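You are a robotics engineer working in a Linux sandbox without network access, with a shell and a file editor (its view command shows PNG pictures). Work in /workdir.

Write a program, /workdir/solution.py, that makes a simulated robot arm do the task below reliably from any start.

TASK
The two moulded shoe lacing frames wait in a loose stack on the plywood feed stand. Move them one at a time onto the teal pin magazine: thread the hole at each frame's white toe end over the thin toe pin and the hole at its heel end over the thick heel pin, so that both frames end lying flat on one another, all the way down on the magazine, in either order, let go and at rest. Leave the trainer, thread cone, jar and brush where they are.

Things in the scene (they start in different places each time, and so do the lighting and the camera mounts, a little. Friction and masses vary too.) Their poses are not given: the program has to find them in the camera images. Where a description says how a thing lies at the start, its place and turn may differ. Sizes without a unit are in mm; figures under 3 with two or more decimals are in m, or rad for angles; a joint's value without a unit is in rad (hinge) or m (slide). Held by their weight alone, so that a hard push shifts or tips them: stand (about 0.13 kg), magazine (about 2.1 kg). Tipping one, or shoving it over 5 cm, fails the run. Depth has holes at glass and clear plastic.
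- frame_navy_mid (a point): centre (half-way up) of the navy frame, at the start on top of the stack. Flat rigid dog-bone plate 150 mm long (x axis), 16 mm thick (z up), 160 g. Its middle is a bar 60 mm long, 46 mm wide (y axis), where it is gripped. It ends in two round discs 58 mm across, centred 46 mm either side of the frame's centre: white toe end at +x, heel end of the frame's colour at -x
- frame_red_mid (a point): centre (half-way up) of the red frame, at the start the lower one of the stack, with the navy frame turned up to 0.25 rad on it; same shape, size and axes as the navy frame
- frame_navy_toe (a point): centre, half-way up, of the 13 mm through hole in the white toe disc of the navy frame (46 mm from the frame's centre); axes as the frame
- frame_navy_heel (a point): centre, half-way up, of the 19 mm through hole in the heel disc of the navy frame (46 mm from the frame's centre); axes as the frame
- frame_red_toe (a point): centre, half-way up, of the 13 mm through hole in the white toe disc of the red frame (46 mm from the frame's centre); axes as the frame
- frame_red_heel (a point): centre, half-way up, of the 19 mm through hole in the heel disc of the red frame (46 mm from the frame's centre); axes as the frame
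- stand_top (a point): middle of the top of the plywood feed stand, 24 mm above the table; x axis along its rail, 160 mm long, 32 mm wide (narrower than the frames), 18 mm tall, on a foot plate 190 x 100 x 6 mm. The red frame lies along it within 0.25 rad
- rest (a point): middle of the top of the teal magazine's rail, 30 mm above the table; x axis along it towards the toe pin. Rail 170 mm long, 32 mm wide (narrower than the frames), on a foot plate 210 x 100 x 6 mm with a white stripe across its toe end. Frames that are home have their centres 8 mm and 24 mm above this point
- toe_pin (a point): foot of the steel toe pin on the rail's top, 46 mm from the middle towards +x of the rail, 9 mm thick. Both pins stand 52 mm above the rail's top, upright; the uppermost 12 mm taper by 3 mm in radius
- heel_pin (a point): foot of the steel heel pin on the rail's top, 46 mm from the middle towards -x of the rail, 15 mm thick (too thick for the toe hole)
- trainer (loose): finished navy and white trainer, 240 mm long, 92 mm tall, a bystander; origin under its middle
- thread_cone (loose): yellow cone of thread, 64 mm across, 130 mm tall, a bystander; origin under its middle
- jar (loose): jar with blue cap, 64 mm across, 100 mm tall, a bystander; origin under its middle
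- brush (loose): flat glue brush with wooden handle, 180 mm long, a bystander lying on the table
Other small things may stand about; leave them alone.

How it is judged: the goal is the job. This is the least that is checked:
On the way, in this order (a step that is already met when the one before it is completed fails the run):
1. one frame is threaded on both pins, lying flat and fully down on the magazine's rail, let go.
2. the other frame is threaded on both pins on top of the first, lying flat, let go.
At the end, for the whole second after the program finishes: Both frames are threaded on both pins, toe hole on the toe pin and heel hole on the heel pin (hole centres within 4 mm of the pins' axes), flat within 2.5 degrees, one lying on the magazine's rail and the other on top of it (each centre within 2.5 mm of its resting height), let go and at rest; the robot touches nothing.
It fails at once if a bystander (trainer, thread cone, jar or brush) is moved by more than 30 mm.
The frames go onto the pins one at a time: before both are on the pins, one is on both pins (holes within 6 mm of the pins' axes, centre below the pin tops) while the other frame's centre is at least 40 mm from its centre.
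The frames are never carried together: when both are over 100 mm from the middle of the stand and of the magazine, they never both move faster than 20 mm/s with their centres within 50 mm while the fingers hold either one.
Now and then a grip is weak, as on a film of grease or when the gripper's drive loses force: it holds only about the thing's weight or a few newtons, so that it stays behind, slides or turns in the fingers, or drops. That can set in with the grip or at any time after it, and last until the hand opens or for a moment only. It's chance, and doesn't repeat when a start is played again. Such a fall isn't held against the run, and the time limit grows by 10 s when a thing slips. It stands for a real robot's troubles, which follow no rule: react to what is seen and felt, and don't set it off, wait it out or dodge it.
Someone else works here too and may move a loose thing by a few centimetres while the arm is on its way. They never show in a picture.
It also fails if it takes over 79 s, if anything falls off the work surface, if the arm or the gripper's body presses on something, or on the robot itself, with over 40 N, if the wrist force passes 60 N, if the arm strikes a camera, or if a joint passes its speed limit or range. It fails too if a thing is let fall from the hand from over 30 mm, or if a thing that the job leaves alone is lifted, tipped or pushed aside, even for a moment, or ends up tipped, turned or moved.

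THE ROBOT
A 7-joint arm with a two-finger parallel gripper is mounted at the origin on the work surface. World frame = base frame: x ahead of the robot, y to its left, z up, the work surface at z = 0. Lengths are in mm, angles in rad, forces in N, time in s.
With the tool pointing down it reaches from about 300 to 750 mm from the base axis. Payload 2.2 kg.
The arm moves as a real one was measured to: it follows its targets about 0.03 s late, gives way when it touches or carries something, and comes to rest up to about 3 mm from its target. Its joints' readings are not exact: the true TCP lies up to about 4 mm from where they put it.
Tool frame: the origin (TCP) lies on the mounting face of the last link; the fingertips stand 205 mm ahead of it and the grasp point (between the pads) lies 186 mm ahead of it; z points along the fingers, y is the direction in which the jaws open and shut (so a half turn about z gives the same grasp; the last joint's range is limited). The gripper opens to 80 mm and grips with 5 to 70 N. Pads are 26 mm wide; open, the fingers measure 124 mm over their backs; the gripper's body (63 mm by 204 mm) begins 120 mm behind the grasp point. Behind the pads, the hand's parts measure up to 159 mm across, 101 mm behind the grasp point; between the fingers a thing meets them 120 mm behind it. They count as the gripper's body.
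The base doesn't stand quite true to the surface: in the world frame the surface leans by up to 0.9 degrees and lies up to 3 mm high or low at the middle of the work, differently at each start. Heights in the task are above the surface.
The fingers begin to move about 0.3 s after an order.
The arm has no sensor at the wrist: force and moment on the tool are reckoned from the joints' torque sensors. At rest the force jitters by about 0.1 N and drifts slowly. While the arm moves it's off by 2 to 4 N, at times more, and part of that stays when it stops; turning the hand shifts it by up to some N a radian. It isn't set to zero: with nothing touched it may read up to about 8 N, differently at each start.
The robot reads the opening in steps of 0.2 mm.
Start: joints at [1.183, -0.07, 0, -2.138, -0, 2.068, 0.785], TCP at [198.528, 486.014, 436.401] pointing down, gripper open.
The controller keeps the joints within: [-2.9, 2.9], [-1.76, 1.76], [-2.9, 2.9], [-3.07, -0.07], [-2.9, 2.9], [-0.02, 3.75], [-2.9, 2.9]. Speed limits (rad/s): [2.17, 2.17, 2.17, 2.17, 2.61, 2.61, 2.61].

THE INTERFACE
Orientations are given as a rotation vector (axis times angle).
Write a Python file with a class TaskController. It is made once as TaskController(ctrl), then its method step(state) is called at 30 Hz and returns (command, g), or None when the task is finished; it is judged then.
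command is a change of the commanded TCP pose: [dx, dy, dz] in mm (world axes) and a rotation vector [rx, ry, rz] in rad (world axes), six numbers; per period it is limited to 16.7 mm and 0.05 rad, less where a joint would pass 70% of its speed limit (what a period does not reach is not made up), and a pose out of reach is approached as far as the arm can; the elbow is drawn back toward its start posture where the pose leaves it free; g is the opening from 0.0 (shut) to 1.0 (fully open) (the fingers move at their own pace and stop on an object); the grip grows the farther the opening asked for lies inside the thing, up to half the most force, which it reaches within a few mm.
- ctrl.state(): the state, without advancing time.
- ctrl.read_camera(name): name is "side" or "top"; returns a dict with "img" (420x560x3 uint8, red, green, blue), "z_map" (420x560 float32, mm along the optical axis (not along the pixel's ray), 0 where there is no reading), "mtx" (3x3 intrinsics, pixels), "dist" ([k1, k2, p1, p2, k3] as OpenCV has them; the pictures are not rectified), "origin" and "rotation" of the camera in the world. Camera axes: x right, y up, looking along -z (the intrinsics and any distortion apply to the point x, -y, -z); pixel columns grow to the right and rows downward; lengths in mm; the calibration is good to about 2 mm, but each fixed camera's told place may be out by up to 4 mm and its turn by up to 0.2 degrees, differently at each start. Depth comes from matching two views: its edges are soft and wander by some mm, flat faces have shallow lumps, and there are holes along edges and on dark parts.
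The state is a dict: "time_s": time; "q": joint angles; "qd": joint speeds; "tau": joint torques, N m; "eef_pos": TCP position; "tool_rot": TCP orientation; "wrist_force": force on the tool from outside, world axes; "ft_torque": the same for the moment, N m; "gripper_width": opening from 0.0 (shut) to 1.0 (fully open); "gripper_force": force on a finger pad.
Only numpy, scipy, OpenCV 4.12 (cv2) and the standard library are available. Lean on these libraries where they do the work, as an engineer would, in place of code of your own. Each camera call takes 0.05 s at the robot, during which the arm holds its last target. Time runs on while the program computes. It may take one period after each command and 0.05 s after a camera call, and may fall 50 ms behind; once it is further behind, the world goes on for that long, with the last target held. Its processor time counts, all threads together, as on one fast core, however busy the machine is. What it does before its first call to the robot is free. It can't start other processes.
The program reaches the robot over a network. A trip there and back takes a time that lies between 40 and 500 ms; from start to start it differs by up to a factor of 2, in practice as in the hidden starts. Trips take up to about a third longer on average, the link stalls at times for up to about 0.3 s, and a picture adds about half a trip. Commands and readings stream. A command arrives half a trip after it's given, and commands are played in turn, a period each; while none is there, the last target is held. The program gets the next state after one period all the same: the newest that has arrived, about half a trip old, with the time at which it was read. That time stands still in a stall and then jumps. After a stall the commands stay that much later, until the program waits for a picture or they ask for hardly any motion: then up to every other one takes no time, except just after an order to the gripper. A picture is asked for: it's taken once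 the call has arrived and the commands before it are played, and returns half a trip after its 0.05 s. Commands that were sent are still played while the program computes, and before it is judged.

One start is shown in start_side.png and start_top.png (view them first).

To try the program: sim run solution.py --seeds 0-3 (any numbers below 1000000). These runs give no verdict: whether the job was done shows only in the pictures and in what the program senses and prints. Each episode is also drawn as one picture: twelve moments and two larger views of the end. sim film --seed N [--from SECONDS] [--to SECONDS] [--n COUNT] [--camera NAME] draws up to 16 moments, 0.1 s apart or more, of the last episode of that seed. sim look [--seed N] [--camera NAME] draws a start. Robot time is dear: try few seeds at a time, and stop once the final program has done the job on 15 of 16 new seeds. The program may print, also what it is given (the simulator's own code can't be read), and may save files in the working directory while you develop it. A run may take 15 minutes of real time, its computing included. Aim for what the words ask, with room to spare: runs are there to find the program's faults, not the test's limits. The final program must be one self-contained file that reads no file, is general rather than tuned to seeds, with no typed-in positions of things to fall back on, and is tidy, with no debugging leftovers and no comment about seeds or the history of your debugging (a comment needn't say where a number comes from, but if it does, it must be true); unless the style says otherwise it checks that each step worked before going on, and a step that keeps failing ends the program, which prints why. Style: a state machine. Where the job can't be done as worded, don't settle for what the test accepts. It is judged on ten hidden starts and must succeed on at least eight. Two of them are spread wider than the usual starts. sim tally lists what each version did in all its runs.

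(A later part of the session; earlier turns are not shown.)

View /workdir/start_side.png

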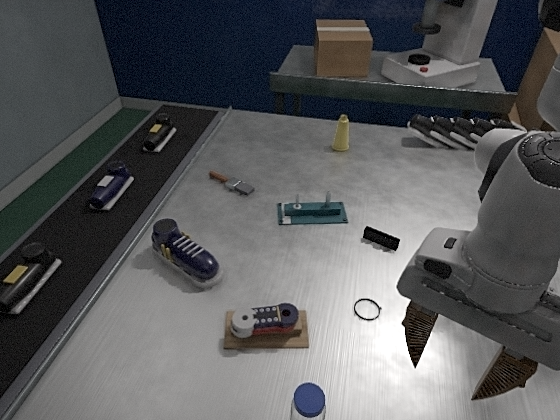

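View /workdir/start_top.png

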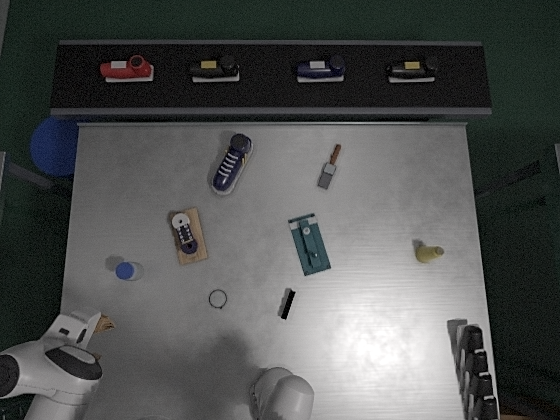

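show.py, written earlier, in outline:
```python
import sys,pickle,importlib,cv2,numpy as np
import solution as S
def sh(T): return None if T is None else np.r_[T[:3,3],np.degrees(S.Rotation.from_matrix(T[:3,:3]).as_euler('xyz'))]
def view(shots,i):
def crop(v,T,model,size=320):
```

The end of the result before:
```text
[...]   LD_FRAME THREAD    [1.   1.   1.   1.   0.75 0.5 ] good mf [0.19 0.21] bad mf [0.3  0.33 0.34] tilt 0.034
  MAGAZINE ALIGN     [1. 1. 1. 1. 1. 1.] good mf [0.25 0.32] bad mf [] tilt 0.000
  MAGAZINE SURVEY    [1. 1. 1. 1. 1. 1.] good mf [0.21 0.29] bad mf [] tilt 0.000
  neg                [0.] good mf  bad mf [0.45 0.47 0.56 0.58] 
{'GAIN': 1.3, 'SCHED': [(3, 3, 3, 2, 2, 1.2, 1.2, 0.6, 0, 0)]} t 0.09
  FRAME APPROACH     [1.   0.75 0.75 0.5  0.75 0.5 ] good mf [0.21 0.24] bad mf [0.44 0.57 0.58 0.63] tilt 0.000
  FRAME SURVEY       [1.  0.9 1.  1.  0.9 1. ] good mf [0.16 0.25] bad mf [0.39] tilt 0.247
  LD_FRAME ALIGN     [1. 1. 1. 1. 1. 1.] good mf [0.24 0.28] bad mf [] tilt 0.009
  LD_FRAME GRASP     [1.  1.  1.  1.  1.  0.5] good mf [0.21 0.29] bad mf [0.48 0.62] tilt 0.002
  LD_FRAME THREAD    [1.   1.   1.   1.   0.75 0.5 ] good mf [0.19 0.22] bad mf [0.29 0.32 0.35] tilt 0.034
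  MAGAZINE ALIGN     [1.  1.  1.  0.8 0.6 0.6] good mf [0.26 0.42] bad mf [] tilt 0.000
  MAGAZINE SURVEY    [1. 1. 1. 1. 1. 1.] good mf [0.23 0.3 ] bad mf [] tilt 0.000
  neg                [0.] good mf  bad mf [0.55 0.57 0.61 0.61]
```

```bash
cd /workdir; cat > tl.py <<'E'
from show import *
log,shots,fits=pickle.load(open(f'data/run_{sys.argv[1]}.pkl','rb'))
t0,t1=map(float,sys.argv[2:4]); k=int(sys.argv[4]) if len(sys.argv)>4 else 3
for l in log[::k]:
    if t0<=l[0]<=t1: print('%.2f %-8s'%l[:2],l[2][:3,3],(l[2]-l[3])[:3,3],l[4],'w %.1f gf %.1f o %.0f'%l[5:8])
E
python3 tl.py 70076 25.5 44.5 3
```

```text
25.54 APPROACH [505.43 185.74 111.99] [-1.1  -1.58 57.64] [ 7.22 -8.8  -1.14] w 24.0 gf 0.0 o 24
25.64 APPROACH [505.34 186.5   88.51] [-1.2  -0.83 34.51] [ 8.01 -7.85 -1.89] w 24.0 gf 0.0 o 24
25.74 APPROACH [505.75 187.03  69.12] [-0.78 -0.29 15.12] [ 8.06 -7.39 -1.92] w 24.0 gf 0.0 o 24
25.78 APPROACH [505.97 186.93  62.85] [-0.57 -0.4   8.85] [ 7.79 -8.03 -1.26] w 24.0 gf 0.0 o 24
25.78 APPROACH [505.97 186.93  62.85] [-0.57 -0.4   8.85] [ 7.79 -8.03 -1.26] w 24.0 gf 0.0 o 24
26.04 APPROACH [508.04 186.76  54.54] [ 1.5  -0.57  0.54] [ 8.12 -7.62 -0.19] w 24.0 gf 0.0 o 24
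26.14 APPROACH [508.06 186.64  55.29] [ 1.53 -0.68  1.29] [ 8.29 -8.38 -1.38] w 24.0 gf 0.0 o 24
26.23 APPROACH [507.85 186.39  55.01] [ 1.31 -0.93  1.01] [ 8.13 -8.56 -1.58] w 24.0 gf 0.0 o 24
26.33 APPROACH [507.76 186.34  54.82] [ 1.23 -0.98  0.82] [ 7.87 -8.53 -1.87] w 24.0 gf 0.0 o 24
26.44 APPROACH [507.58 186.4   54.59] [ 1.04 -0.92  0.59] [ 7.72 -8.73 -1.63] w 24.0 gf 0.0 o 24
26.54 APPROACH [507.52 186.33  54.44] [ 0.99 -0.99  0.44] [ 7.61 -8.74 -1.69] w 24.0 gf 0.0 o 24
26.63 APPROACH [507.53 186.28  54.44] [ 0.99 -1.04  0.44] [ 7.58 -8.88 -2.04] w 24.0 gf 0.0 o 24
26.74 APPROACH [507.53 186.32  54.51] [ 1.   -1.    0.51] [ 7.52 -8.92 -1.94] w 24.0 gf 0.0 o 24
26.82 TOUCH    [507.43 186.43  54.48] [ 0.88 -0.76  0.48] [ 7.5  -8.73 -2.03] w 24.0 gf 0.0 o 24
27.33 TOUCH    [507.44 186.44  54.49] [0.66 0.4  0.49] [ 7.73 -8.63 -2.27] w 24.0 gf 0.0 o 24
27.43 TOUCH    [507.64 185.83  54.49] [0.82 0.01 1.03] [ 8.24 -8.34 -1.62] w 24.0 gf 0.0 o 24
27.52 TOUCH    [508.15 184.47  54.55] [ 1.33 -1.35  2.68] [ 7.77 -8.39 -1.37] w 24.0 gf 0.0 o 24
27.63 TOUCH    [507.84 184.46  54.29] [ 1.02 -1.36  4.02] [ 7.58 -7.79 -1.73] w 24.0 gf 0.0 o 24
27.73 TOUCH    [507.02 184.83  53.33] [ 0.2  -0.98  4.66] [ 7.5  -8.22 -1.74] w 24.0 gf 0.0 o 24
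27.81 TOUCH    [507.02 184.7   51.98] [ 0.21 -1.12  4.92] [ 7.01 -8.82 -1.3 ] w 24.0 gf 0.0 o 24
27.93 TOUCH    [507.3  184.4   49.47] [ 0.48 -1.42  4.  ] [ 6.56 -8.08 -1.47] w 24.0 gf 0.0 o 24
28.03 TOUCH    [507.29 184.58  47.96] [ 0.48 -1.24  4.09] [ 6.61 -8.28 -0.92] w 24.0 gf 0.0 o 24
28.13 TOUCH    [507.22 184.69  46.67] [ 0.4  -1.13  4.41] [ 6.84 -7.96 -0.97] w 24.0 gf 0.0 o 24
28.21 TOUCH    [507.21 184.62  45.57] [ 0.4 -1.2  4.9] [ 7.07 -8.02 -1.79] w 24.0 gf 0.0 o 24
28.33 TOUCH    [507.25 184.52  43.41] [ 0.44 -1.29  4.34] [ 7.75 -8.47 -1.24] w 24.0 gf 0.0 o 24
28.42 TOUCH    [507.25 184.58  42.02] [ 0.43 -1.23  4.56] [ 7.87 -8.13 -1.25] w 24.0 gf 0.0 o 24
28.42 TOUCH    [507.25 184.58  42.02] [ 0.43 -1.23  6.16] [ 7.87 -8.13 -1.25] w 24.0 gf 0.0 o 24
28.42 TOUCH    [507.25 184.58  42.02] [ 0.43 -1.23  6.69] [ 7.87 -8.13 -1.25] w 24.0 gf 0.0 o 24
28.73 TOUCH    [507.4  184.69  40.32] [ 0.58 -1.13  6.05] [ 7.71 -8.81  0.44] w 24.0 gf 1.1 o 24
28.82 TOUCH    [507.31 184.64  40.23] [ 0.5  -1.18  6.49] [ 7.63 -8.32  0.9 ] w 24.0 gf 1.4 o 24
28.93 TOUCH    [507.36 184.65  39.94] [ 0.55 -1.17  6.2 ] [ 6.89 -9.09  4.76] w 24.0 gf 3.2 o 24
29.02 TOUCH    [507.37 184.65  39.92] [ 0.56 -1.16  6.19] [ 6.86 -9.07  5.33] w 24.0 gf 3.4 o 24
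29.12 GRASP    [507.36 184.67  39.66] [ 0.55 -1.14  3.49] [ 6.29 -9.49  7.14] w 24.0 gf 4.4 o 70
29.23 GRASP    [507.4  184.66  39.6 ] [ 0.58 -1.16 -1.7 ] [ 5.66 -9.8   8.09] w 24.0 gf 4.9 o 70
29.33 GRASP    [507.37 184.66  39.55] [ 0.56 -1.15 -4.45] [ 5.72 -9.8   8.71] w 24.0 gf 5.1 o 70
29.43 GRASP    [507.38 184.65  39.53] [ 0.56 -1.17 -4.47] [ 5.73 -9.66  8.83] w 24.0 gf 5.3 o 70
29.53 GRASP    [507.72 184.8   40.16] [ 0.9  -1.02 -3.84] [ 6.53 -8.96  0.62] w 24.0 gf 1.4 o 70
29.62 GRASP    [508.23 184.98  41.4 ] [ 1.41 -0.84 -2.6 ] [ 8.33 -8.55 -3.54] w 24.0 gf 0.0 o 70
29.73 GRASP    [508.3  184.93  44.84] [ 1.49 -0.88  0.84] [ 8.9  -8.12 -2.61] w 26.2 gf 0.0 o 70
29.82 GRASP    [507.99 184.95  45.77] [ 1.17 -0.87  1.77] [ 8.62 -7.45 -2.84] w 34.0 gf 0.0 o 70
29.93 GRASP    [507.81 184.85  45.56] [ 0.99 -0.96  1.56] [ 8.38 -7.46 -2.71] w 44.6 gf 0.0 o 70
30.02 GRASP    [507.82 184.79  45.54] [ 1.01 -1.02  1.54] [ 8.43 -7.34 -2.66] w 53.6 gf 0.0 o 70
30.13 GRASP    [507.82 184.79  45.53] [ 1.   -1.03  1.53] [ 8.37 -7.56 -2.84] w 64.4 gf 0.0 o 70
30.15 GRASP    [507.82 184.78  45.52] [ 1.   -1.03  1.52] [ 8.41 -7.64 -2.63] w 66.1 gf 0.0 o 70
30.33 GRASP    [507.79 184.81  45.5 ] [ 0.98 -1.01  1.5 ] [ 8.33 -7.53 -2.55] w 69.9 gf 0.0 o 70
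30.43 GRASP    [507.8  184.77  45.49] [ 0.98 -1.05  1.49] [ 8.54 -7.7  -2.58] w 70.1 gf 0.0 o 70
30.53 GRASP    [507.79 184.78  45.48] [ 0.98 -1.03  1.48] [ 8.64 -7.56 -2.55] w 70.1 gf 0.0 o 70
30.62 GRASP    [507.77 184.81  45.46] [ 0.95 -1.01  1.46] [ 8.53 -7.62 -2.64] w 70.1 gf 0.0 o 70
30.73 GRASP    [507.76 184.79  45.45] [ 0.94 -1.03  1.45] [ 8.66 -7.62 -2.59] w 70.1 gf 0.0 o 70
30.83 GRASP    [507.77 184.79  45.44] [ 0.96 -1.03  1.44] [ 8.69 -7.48 -2.5 ] w 70.1 gf 0.0 o 70
30.93 GRASP    [507.74 184.77  45.42] [ 0.93 -1.04  1.42] [ 8.63 -7.53 -2.5 ] w 70.1 gf 0.0 o 70
31.03 GRASP    [507.74 184.78  45.41] [ 0.93 -1.03  1.41] [ 8.47 -7.61 -2.48] w 70.1 gf 0.0 o 70
31.13 GRASP    [507.74 184.77  45.4 ] [ 0.92 -1.04  1.4 ] [ 8.49 -7.6  -2.46] w 70.1 gf 0.0 o 70
31.23 GRASP    [507.74 184.77  45.41] [ 0.93 -1.04  1.41] [ 8.66 -7.56 -2.33] w 70.1 gf 0.0 o 70
31.33 GRASP    [507.74 184.78  45.41] [ 0.93 -1.03  1.41] [ 8.76 -7.47 -2.4 ] w 70.1 gf 0.0 o 70
31.43 GRASP    [507.73 184.77  45.38] [ 0.91 -1.05  1.38] [ 8.72 -7.64 -2.57] w 70.1 gf 0.0 o 70
31.53 GRASP    [507.73 184.78  45.38] [ 0.92 -1.04  1.38] [ 8.75 -7.6  -2.47] w 70.1 gf 0.0 o 70
31.62 GRASP    [507.73 184.76  45.37] [ 0.91 -1.05  1.37] [ 8.58 -7.55 -2.38] w 70.1 gf 0.0 o 70
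31.73 GRASP    [507.72 184.74  45.36] [ 0.9  -1.07  1.36] [ 8.85 -7.53 -2.29] w 70.1 gf 0.0 o 70
31.82 GRASP    [507.72 184.75  45.36] [ 0.9  -1.06  1.36] [ 8.76 -7.59 -2.29] w 70.1 gf 0.0 o 70
31.82 GRASP    [507.72 184.75  45.36] [ 0.9  -1.06  1.36] [ 8.76 -7.59 -2.29] w 70.1 gf 0.0 o 70
32.03 GRASP    [507.56 185.16  45.34] [ 0.75 -0.66  1.34] [ 8.95 -7.54 -2.18] w 70.1 gf 0.0 o 70
32.12 GRASP    [507.36 185.38  45.16] [ 0.54 -0.44  1.16] [ 8.98 -7.77 -2.05] w 70.1 gf 0.0 o 70
32.23 GRASP    [507.06 185.56  44.74] [ 0.24 -0.26  2.74] [ 8.57 -7.72 -2.15] w 70.1 gf 0.0 o 70
32.33 GRASP    [506.83 185.76  44.45] [ 0.01 -0.06  5.45] [ 8.49 -7.68 -1.81] w 70.1 gf 0.0 o 70
32.43 GRASP    [506.63 185.93  44.23] [-0.18  0.11  8.23] [ 8.72 -7.64 -2.16] w 70.1 gf 0.0 o 70
32.53 GRASP    [506.47 186.    43.97] [-0.35  0.18  9.97] [ 8.61 -7.93 -2.1 ] w 70.1 gf 0.0 o 70
32.62 GRASP    [505.94 185.84  42.79] [-0.88  0.03  9.79] [ 8.17 -9.04 -1.11] w 70.1 gf 0.0 o 70
32.73 GRASP    [505.82 185.82  38.92] [-0.99  0.    8.92] [ 8.27 -7.96 -0.44] w 70.1 gf 0.0 o 70
32.83 GRASP    [506.05 185.88  35.13] [-0.77  0.07  7.63] [ 6.96 -8.39 -0.59] w 70.1 gf 0.0 o 70
32.93 GRASP    [506.18 185.89  33.25] [-0.64  0.07  5.75] [ 6.12 -8.56 -0.52] w 70.1 gf 0.0 o 70
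33.03 GRASP    [506.19 185.91  33.  ] [-0.63  0.1   5.5 ] [ 6.24 -8.35  0.23] w 70.1 gf 0.0 o 70
33.13 GRASP    [505.85 185.87  30.34] [-0.96  0.06  2.84] [ 7.04 -7.62 -0.59] w 70.1 gf 0.0 o 70
33.23 GRASP    [505.9  185.86  26.52] [-0.91  0.04 -0.98] [ 7.63 -8.66 -1.42] w 70.1 gf 0.0 o 30
33.33 GRASP    [506.23 185.88  26.02] [-0.58  0.07 -1.48] [ 8.11 -8.16 -1.3 ] w 70.1 gf 0.0 o 30
33.43 GRASP    [506.5  186.03  26.38] [-0.32  0.22 -1.12] [ 8.41 -8.32 -0.88] w 70.1 gf 0.0 o 30
33.52 GRASP    [506.48 186.07  26.37] [-0.34  0.26 -1.13] [ 8.21 -8.08 -1.33] w 70.1 gf 0.0 o 30
33.63 GRASP    [506.49 186.05  26.39] [-0.32  0.23 -1.11] [ 8.08 -8.03 -1.5 ] w 70.1 gf 0.0 o 30
33.73 GRASP    [506.52 186.03  26.4 ] [-0.29  0.21 -1.1 ] [ 8.09 -7.95 -1.3 ] w 69.7 gf 0.0 o 30
33.83 GRASP    [506.5  186.03  26.38] [-0.32  0.22 -1.12] [ 8.24 -8.08 -1.47] w 62.3 gf 0.0 o 30
33.92 GRASP    [506.49 186.04  26.37] [-0.32  0.22 -1.13] [ 8.04 -8.05 -1.08] w 53.6 gf 0.0 o 30
34.01 GRASP    [506.48 186.05  26.38] [-0.33  0.23 -1.12] [ 7.8  -8.75 -1.33] w 45.3 gf 2.7 o 30
34.13 GRASP    [506.51 186.01  26.38] [-0.31  0.2  -1.12] [ 7.97 -8.17 -1.5 ] w 43.4 gf 34.9 o 30
34.39 LIFT     [506.51 186.02  26.38] [-0.31  0.2  -5.12] [ 7.93 -8.14 -1.22] w 43.4 gf 34.9 o 30
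34.39 LIFT     [506.51 186.02  26.38] [-0.31  0.2  -9.12] [ 7.93 -8.14 -1.22] w 43.4 gf 34.9 o 30
34.60 LIFT     [506.56 186.06  26.51] [ -0.25   0.25 -11.65] [ 7.79 -8.03 -2.84] w 43.4 gf 34.9 o 30
34.71 LIFT     [506.9  186.14  28.16] [  0.08   0.33 -11.34] [ 7.66 -7.6  -3.59] w 43.4 gf 34.9 o 30
34.81 LIFT     [507.   186.12  33.3 ] [ 0.19  0.3  -6.2 ] [ 8.66 -8.81 -3.56] w 43.4 gf 34.9 o 30
34.91 LIFT     [506.7  186.08  38.02] [-0.12  0.26 -1.48] [ 8.5  -8.85 -3.97] w 43.4 gf 34.9 o 30
35.01 LIFT     [506.35 186.03  38.71] [-0.46  0.2  -2.65] [ 8.96 -8.36 -5.33] w 43.4 gf 34.9 o 30
35.11 LIFT     [506.09 185.87  38.3 ] [ -0.67   0.01 -12.22] [ 9.11 -8.3  -5.64] w 43.4 gf 34.9 o 30
35.21 LIFT     [506.73 186.02  40.11] [  0.05   0.11 -24.74] [ 8.3  -8.2  -7.19] w 43.4 gf 34.9 o 30
35.30 LIFT     [507.54 186.25  49.61] [  0.94   0.28 -30.72] [ 7.46 -8.47 -6.8 ] w 43.4 gf 34.9 o 30
35.41 LIFT     [507.76 186.46  70.12] [  1.23   0.45 -22.48] [ 8.29 -9.65 -5.28] w 43.4 gf 34.9 o 30
35.50 LIFT     [506.92 186.39  86.44] [  0.41   0.36 -11.78] [ 8.2  -8.94 -2.8 ] w 43.4 gf 34.9 o 30
35.61 CARRY    [506.1  186.21  97.  ] [-0.46  1.44 -1.36] [ 7.52 -9.41 -3.43] w 43.4 gf 34.9 o 30
35.71 CARRY    [505.9  186.    98.27] [-0.97  7.8  -0.09] [ 8.13 -8.27 -4.52] w 43.4 gf 34.9 o 30
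35.78 CARRY    [505.41 184.76  97.12] [-2.03 18.54 -1.25] [ 7.62 -8.15 -4.31] w 43.4 gf 34.9 o 30
35.91 CARRY    [506.47 175.57  95.85] [-1.76 26.27 -2.51] [ 7.66 -6.98 -3.58] w 43.4 gf 34.9 o 30
36.01 CARRY    [508.03 159.84  95.9 ] [-1.21 31.83 -2.47] [ 7.85 -6.38 -2.07] w 43.4 gf 34.9 o 30
36.11 CARRY    [508.76 139.42  96.46] [-1.65 36.3  -1.91] [ 8.44 -6.21 -4.59] w 43.4 gf 34.9 o 30
36.21 CARRY    [509.53 116.29  96.63] [-2.19 40.76 -1.73] [ 8.68 -5.8  -4.56] w 43.4 gf 34.9 o 30
36.30 CARRY    [510.59  92.18  96.43] [-2.51 45.97 -1.94] [ 7.78 -4.72 -4.94] w 43.4 gf 34.9 o 30
36.41 CARRY    [512.02  60.54  96.33] [-2.49 44.31 -2.03] [ 7.93 -4.94 -4.87] w 43.4 gf 34.9 o 30
36.51 CARRY    [513.21  30.25  96.47] [-2.7 43.6 -1.9] [ 7.98 -5.08 -4.36] w 43.4 gf 34.9 o 30
36.61 CARRY    [514.08   0.25  96.82] [-3.15 41.72 -1.55] [ 7.52 -4.64 -5.37] w 43.4 gf 34.9 o 30
36.68 CARRY    [514.01 -21.63  97.19] [-4.43 45.5  -1.18] [ 8.03 -4.62 -4.24] w 43.4 gf 34.9 o 30
36.80 CARRY    [515.42 -53.76  97.47] [-4.08 35.64 -0.9 ] [ 8.03 -4.63 -2.91] w 43.4 gf 34.9 o 30
36.90 CARRY    [517.08 -78.21  96.84] [-3.26 29.28 -1.52] [ 8.73 -3.49 -4.21] w 43.4 gf 34.9 o 30
37.01 CARRY    [ 518.18 -100.3    96.51] [-2.79 20.46 -1.86] [ 7.5  -4.23 -5.73] w 43.4 gf 34.9 o 30
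37.10 CARRY    [ 518.95 -114.87   96.8 ] [-2.4  13.85 -1.57] [ 7.56 -4.13 -3.06] w 43.4 gf 34.9 o 30
37.21 CARRY    [ 519.52 -126.59   96.93] [-1.94  4.53 -0.68] [ 7.47 -5.19 -3.55] w 43.4 gf 34.9 o 30
37.31 CARRY    [ 519.83 -132.01   96.71] [-1.63 -0.89  1.66] [ 7.09 -5.48 -3.42] w 43.4 gf 34.9 o 30
37.41 ALIGN    [ 519.74 -131.73   95.69] [-1.72 -0.61  1.33] [ 7.88 -4.55 -2.97] w 43.4 gf 34.9 o 30
37.51 ALIGN    [ 519.68 -129.7    93.32] [-1.78  1.42 -1.05] [ 7.83 -4.33 -3.63] w 43.4 gf 34.9 o 30
37.59 ALIGN    [ 520.08 -129.97   92.35] [-1.39  1.15 -2.02] [ 8.09 -4.7  -3.82] w 43.4 gf 34.9 o 30
37.71 ALIGN    [ 520.05 -130.74   92.37] [-1.41  0.37 -2.  ] [ 7.05 -4.92 -3.47] w 43.4 gf 34.9 o 30
37.81 ALIGN    [ 520.16 -130.26   92.31] [-1.3   0.86 -2.05] [ 7.1  -4.6  -3.08] w 43.4 gf 34.9 o 30
37.91 ALIGN    [ 520.24 -129.76   92.24] [-1.22  1.35 -2.12] [ 7.23 -4.78 -3.25] w 43.4 gf 34.9 o 30
38.01 ALIGN    [ 520.24 -129.83   92.2 ] [-1.22  1.28 -2.17] [ 7.22 -4.6  -3.43] w 43.4 gf 34.9 o 30
38.10 ALIGN    [ 520.22 -129.91   92.15] [-1.24  1.2  -2.22] [ 7.19 -4.66 -3.1 ] w 43.4 gf 34.9 o 30
38.21 ALIGN    [ 520.26 -129.8    92.11] [-1.21  1.31 -2.25] [ 7.43 -4.96 -3.37] w 43.4 gf 34.9 o 30
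38.31 ALIGN    [ 520.3  -129.76   92.1 ] [-1.16  1.36 -2.27] [ 7.66 -5.04 -3.55] w 43.4 gf 34.9 o 30
38.40 ALIGN    [ 520.29 -129.81   92.08] [-1.17  1.31 -2.29] [ 7.52 -5.07 -3.22] w 43.4 gf 34.9 o 30
38.51 ALIGN    [ 520.3  -129.83   92.05] [-1.17  1.28 -2.32] [ 7.55 -5.03 -3.35] w 43.4 gf 34.9 o 30
38.61 ALIGN    [ 520.32 -129.82   92.05] [-1.14  1.3  -2.32] [ 7.63 -4.97 -3.39] w 43.4 gf 34.9 o 30
38.71 ALIGN    [ 520.34 -129.79   92.03] [-1.12  1.33 -2.34] [ 7.62 -4.68 -3.34] w 43.4 gf 34.9 o 30
38.80 ALIGN    [ 520.55 -130.01   92.18] [-0.91  1.11 -2.19] [ 7.67 -4.95 -3.87] w 43.4 gf 34.9 o 30
38.81 ALIGN    [ 520.6  -130.02   92.21] [-0.87  1.1  -2.16] [ 7.54 -5.03 -3.84] w 43.4 gf 34.9 o 30
39.01 ALIGN    [ 521.08 -130.52   93.18] [-0.38  0.6  -1.19] [ 7.94 -4.14 -3.86] w 43.4 gf 34.9 o 30
39.11 ALIGN    [ 521.13 -130.56   93.31] [-0.33  0.56 -1.06] [ 7.7  -3.33 -4.18] w 43.4 gf 34.9 o 30
39.21 ALIGN    [ 521.41 -131.07   94.21] [-0.2  -0.05 -0.16] [ 7.67 -3.41 -4.2 ] w 43.4 gf 34.9 o 30
39.66 ALIGN    [ 521.41 -131.04   94.21] [-1.67 -1.03 -0.16] [ 7.62 -3.29 -4.14] w 43.4 gf 34.9 o 30
39.77 ALIGN    [ 521.92 -130.55   94.35] [-1.75 -0.94 -0.01] [ 7.28 -3.66 -3.76] w 43.4 gf 34.9 o 30
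39.86 ALIGN    [ 523.06 -129.49   94.79] [-0.61  0.12  0.43] [ 7.46 -2.48 -3.63] w 43.4 gf 34.9 o 30
39.95 ALIGN    [ 523.48 -128.85   94.97] [-0.19  0.76  0.6 ] [ 7.53 -2.56 -3.96] w 43.4 gf 34.9 o 30
40.08 ALIGN    [ 523.3  -129.52   94.96] [-0.37  0.09  0.59] [ 7.25 -2.9  -4.4 ] w 43.4 gf 34.9 o 30
40.17 ALIGN    [ 523.26 -129.65   94.95] [-0.41 -0.04  0.59] [ 7.61 -2.74 -4.45] w 43.4 gf 34.9 o 30
40.27 ALIGN    [ 523.33 -129.28   94.92] [-0.33  0.33  0.55] [ 7.54 -3.21 -4.4 ] w 43.4 gf 34.9 o 30
40.38 ALIGN    [ 523.33 -129.3    94.91] [-0.34  0.31  0.54] [ 7.53 -3.11 -4.4 ] w 43.4 gf 34.9 o 30
40.47 ALIGN    [ 523.29 -129.45   94.91] [-0.37  0.16  0.55] [ 7.42 -2.68 -4.25] w 43.4 gf 34.9 o 30
40.57 ALIGN    [ 523.29 -129.44   94.9 ] [-0.38  0.17  0.53] [ 7.43 -2.7  -4.3 ] w 43.4 gf 34.9 o 30
40.67 ALIGN    [ 523.29 -129.36   94.89] [-0.37  0.25  0.52] [ 7.35 -2.54 -4.14] w 43.4 gf 34.9 o 30
40.77 ALIGN    [ 523.29 -129.36   94.87] [-0.38  0.25  0.51] [ 7.27 -2.6  -4.06] w 43.4 gf 34.9 o 30
40.85 ALIGN    [ 523.28 -129.4    94.87] [-0.39  0.22  0.5 ] [ 7.26 -2.36 -4.22] w 43.4 gf 34.9 o 30
40.97 ALIGN    [ 523.29 -129.39   94.87] [-0.38  0.22  0.51] [ 7.24 -2.42 -4.06] w 43.4 gf 34.9 o 30
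41.07 THREAD   [ 523.27 -129.36   94.84] [-0.39  0.25  2.88] [ 7.35 -2.5  -3.99] w 43.4 gf 34.9 o 30
41.16 THREAD   [ 523.25 -129.36   94.78] [-0.42  0.25  5.21] [ 7.56 -2.67 -3.58] w 43.4 gf 34.9 o 30
41.27 THREAD   [ 523.17 -129.36   92.77] [-0.5   0.25  5.61] [ 7.42 -2.3  -3.12] w 43.4 gf 34.9 o 30
41.38 THREAD   [ 523.39 -129.49   89.42] [-0.28  0.12  4.65] [ 7.7  -3.06 -3.97] w 43.4 gf 34.9 o 30
41.45 THREAD   [ 523.54 -129.57   87.27] [-0.13  0.04  4.9 ] [ 8.19 -2.57 -3.6 ] w 43.4 gf 34.9 o 30
41.58 THREAD   [ 523.65 -129.59   84.8 ] [-0.02  0.02  4.84] [ 7.08 -1.91 -3.9 ] w 43.4 gf 34.9 o 30
41.66 THREAD   [ 523.58 -129.57   83.  ] [-0.09  0.04  5.43] [ 7.28 -1.8  -4.18] w 43.4 gf 34.9 o 30
41.77 THREAD   [ 523.54 -129.59   79.96] [-0.13  0.02  4.8 ] [ 7.28 -2.63 -3.93] w 43.4 gf 34.9 o 30
41.87 THREAD   [ 523.59 -129.59   77.66] [-0.08  0.02  4.9 ] [ 7.52 -2.75 -3.51] w 43.4 gf 34.9 o 30
41.97 THREAD   [ 523.62 -129.59   75.37] [-0.05  0.02  5.01] [ 7.99 -3.48 -3.26] w 43.4 gf 34.9 o 30
42.07 THREAD   [ 523.56 -129.6    73.02] [-0.11  0.01  5.05] [ 7.64 -3.3  -4.56] w 43.4 gf 34.9 o 30
42.17 THREAD   [ 523.57 -129.6    70.4 ] [-0.1   0.01  4.83] [ 8.28 -3.83 -4.64] w 43.4 gf 34.9 o 30
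42.27 THREAD   [ 523.58 -129.61   67.97] [-0.09  0.    4.8 ] [ 7.58 -4.11 -4.34] w 43.4 gf 34.9 o 30
42.37 THREAD   [ 523.59 -129.62   65.81] [-0.08 -0.01  5.05] [ 7.33 -4.23 -3.69] w 43.4 gf 34.9 o 30
42.47 THREAD   [ 523.58 -129.61   63.41] [-0.09 -0.    5.05] [ 7.85 -4.16 -3.51] w 43.4 gf 34.9 o 30
42.58 THREAD   [ 523.58 -129.61   60.82] [-0.09  0.    4.85] [ 7.32 -4.25 -2.73] w 43.4 gf 34.9 o 30
42.67 THREAD   [ 523.58 -129.63   58.42] [-0.08 -0.02  4.85] [ 8.07 -3.74 -3.72] w 43.4 gf 34.9 o 30
42.77 THREAD   [ 523.57 -129.63   56.02] [-0.09 -0.02  4.86] [ 8.67 -3.57 -3.58] w 43.4 gf 34.9 o 30
42.88 THREAD   [ 523.58 -129.62   53.63] [-0.09 -0.01  4.86] [ 8.22 -3.16 -2.57] w 43.4 gf 34.9 o 30
42.98 THREAD   [ 523.57 -129.64   51.23] [-0.09 -0.03  4.86] [ 7.56 -3.46 -3.38] w 43.4 gf 34.9 o 30
43.08 THREAD   [ 523.59 -129.66   48.85] [-0.08 -0.05  3.99] [ 7.38 -3.62 -2.36] w 43.4 gf 34.9 o 30
43.15 THREAD   [ 524.14 -129.74   48.59] [ 0.47 -0.13  0.  ] [ 6.23 -3.58  2.96] w 43.4 gf 34.9 o 30
43.26 THREAD   [ 524.25 -129.78   48.66] [ 0.58 -0.17  0.07] [ 7.01 -3.47 -0.55] w 43.4 gf 34.9 o 30
43.56 RELEASE  [ 524.3  -129.82   48.73] [ 0.63 -0.21  0.15] [ 7.64 -3.31 -2.82] w 43.4 gf 34.9 o 70
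43.66 RELEASE  [ 524.27 -129.83   48.72] [ 0.6  -0.22  0.13] [ 7.35 -3.45 -2.84] w 43.4 gf 34.9 o 70
43.74 RELEASE  [ 524.28 -129.84   48.73] [ 0.61 -0.23  0.14] [ 7.49 -3.47 -2.95] w 43.4 gf 34.9 o 70
43.86 RELEASE  [ 524.28 -129.83   48.72] [ 0.62 -0.22  0.13] [ 7.5  -3.26 -2.94] w 43.4 gf 34.9 o 70
43.88 RELEASE  [ 524.28 -129.84   48.72] [ 0.61 -0.23  0.13] [ 7.56 -3.52 -2.89] w 43.4 gf 34.9 o 70
44.05 RELEASE  [ 524.71 -129.98   49.38] [ 1.04 -0.37  0.79] [ 7.44 -4.38 -1.5 ] w 54.2 gf 0.0 o 70
44.16 RELEASE  [ 524.83 -129.98   49.58] [ 1.16 -0.37  0.99] [ 7.22 -4.22 -2.17] w 64.8 gf 0.0 o 70
44.25 WITHDRAW [ 524.83 -129.96   49.58] [ 1.16 -0.35 -3.64] [ 7.46 -4.23 -1.83] w 69.3 gf 0.0 o 70
44.36 WITHDRAW [ 525.   -130.06   50.02] [  1.33  -0.45 -16.35] [ 6.95 -4.36 -3.28] w 69.9 gf 0.0 o 70
44.45 WITHDRAW [ 525.66 -130.31   55.6 ] [  1.99  -0.7  -30.36] [ 7.34 -3.68 -5.71] w 70.1 gf 0.0 o 70
```

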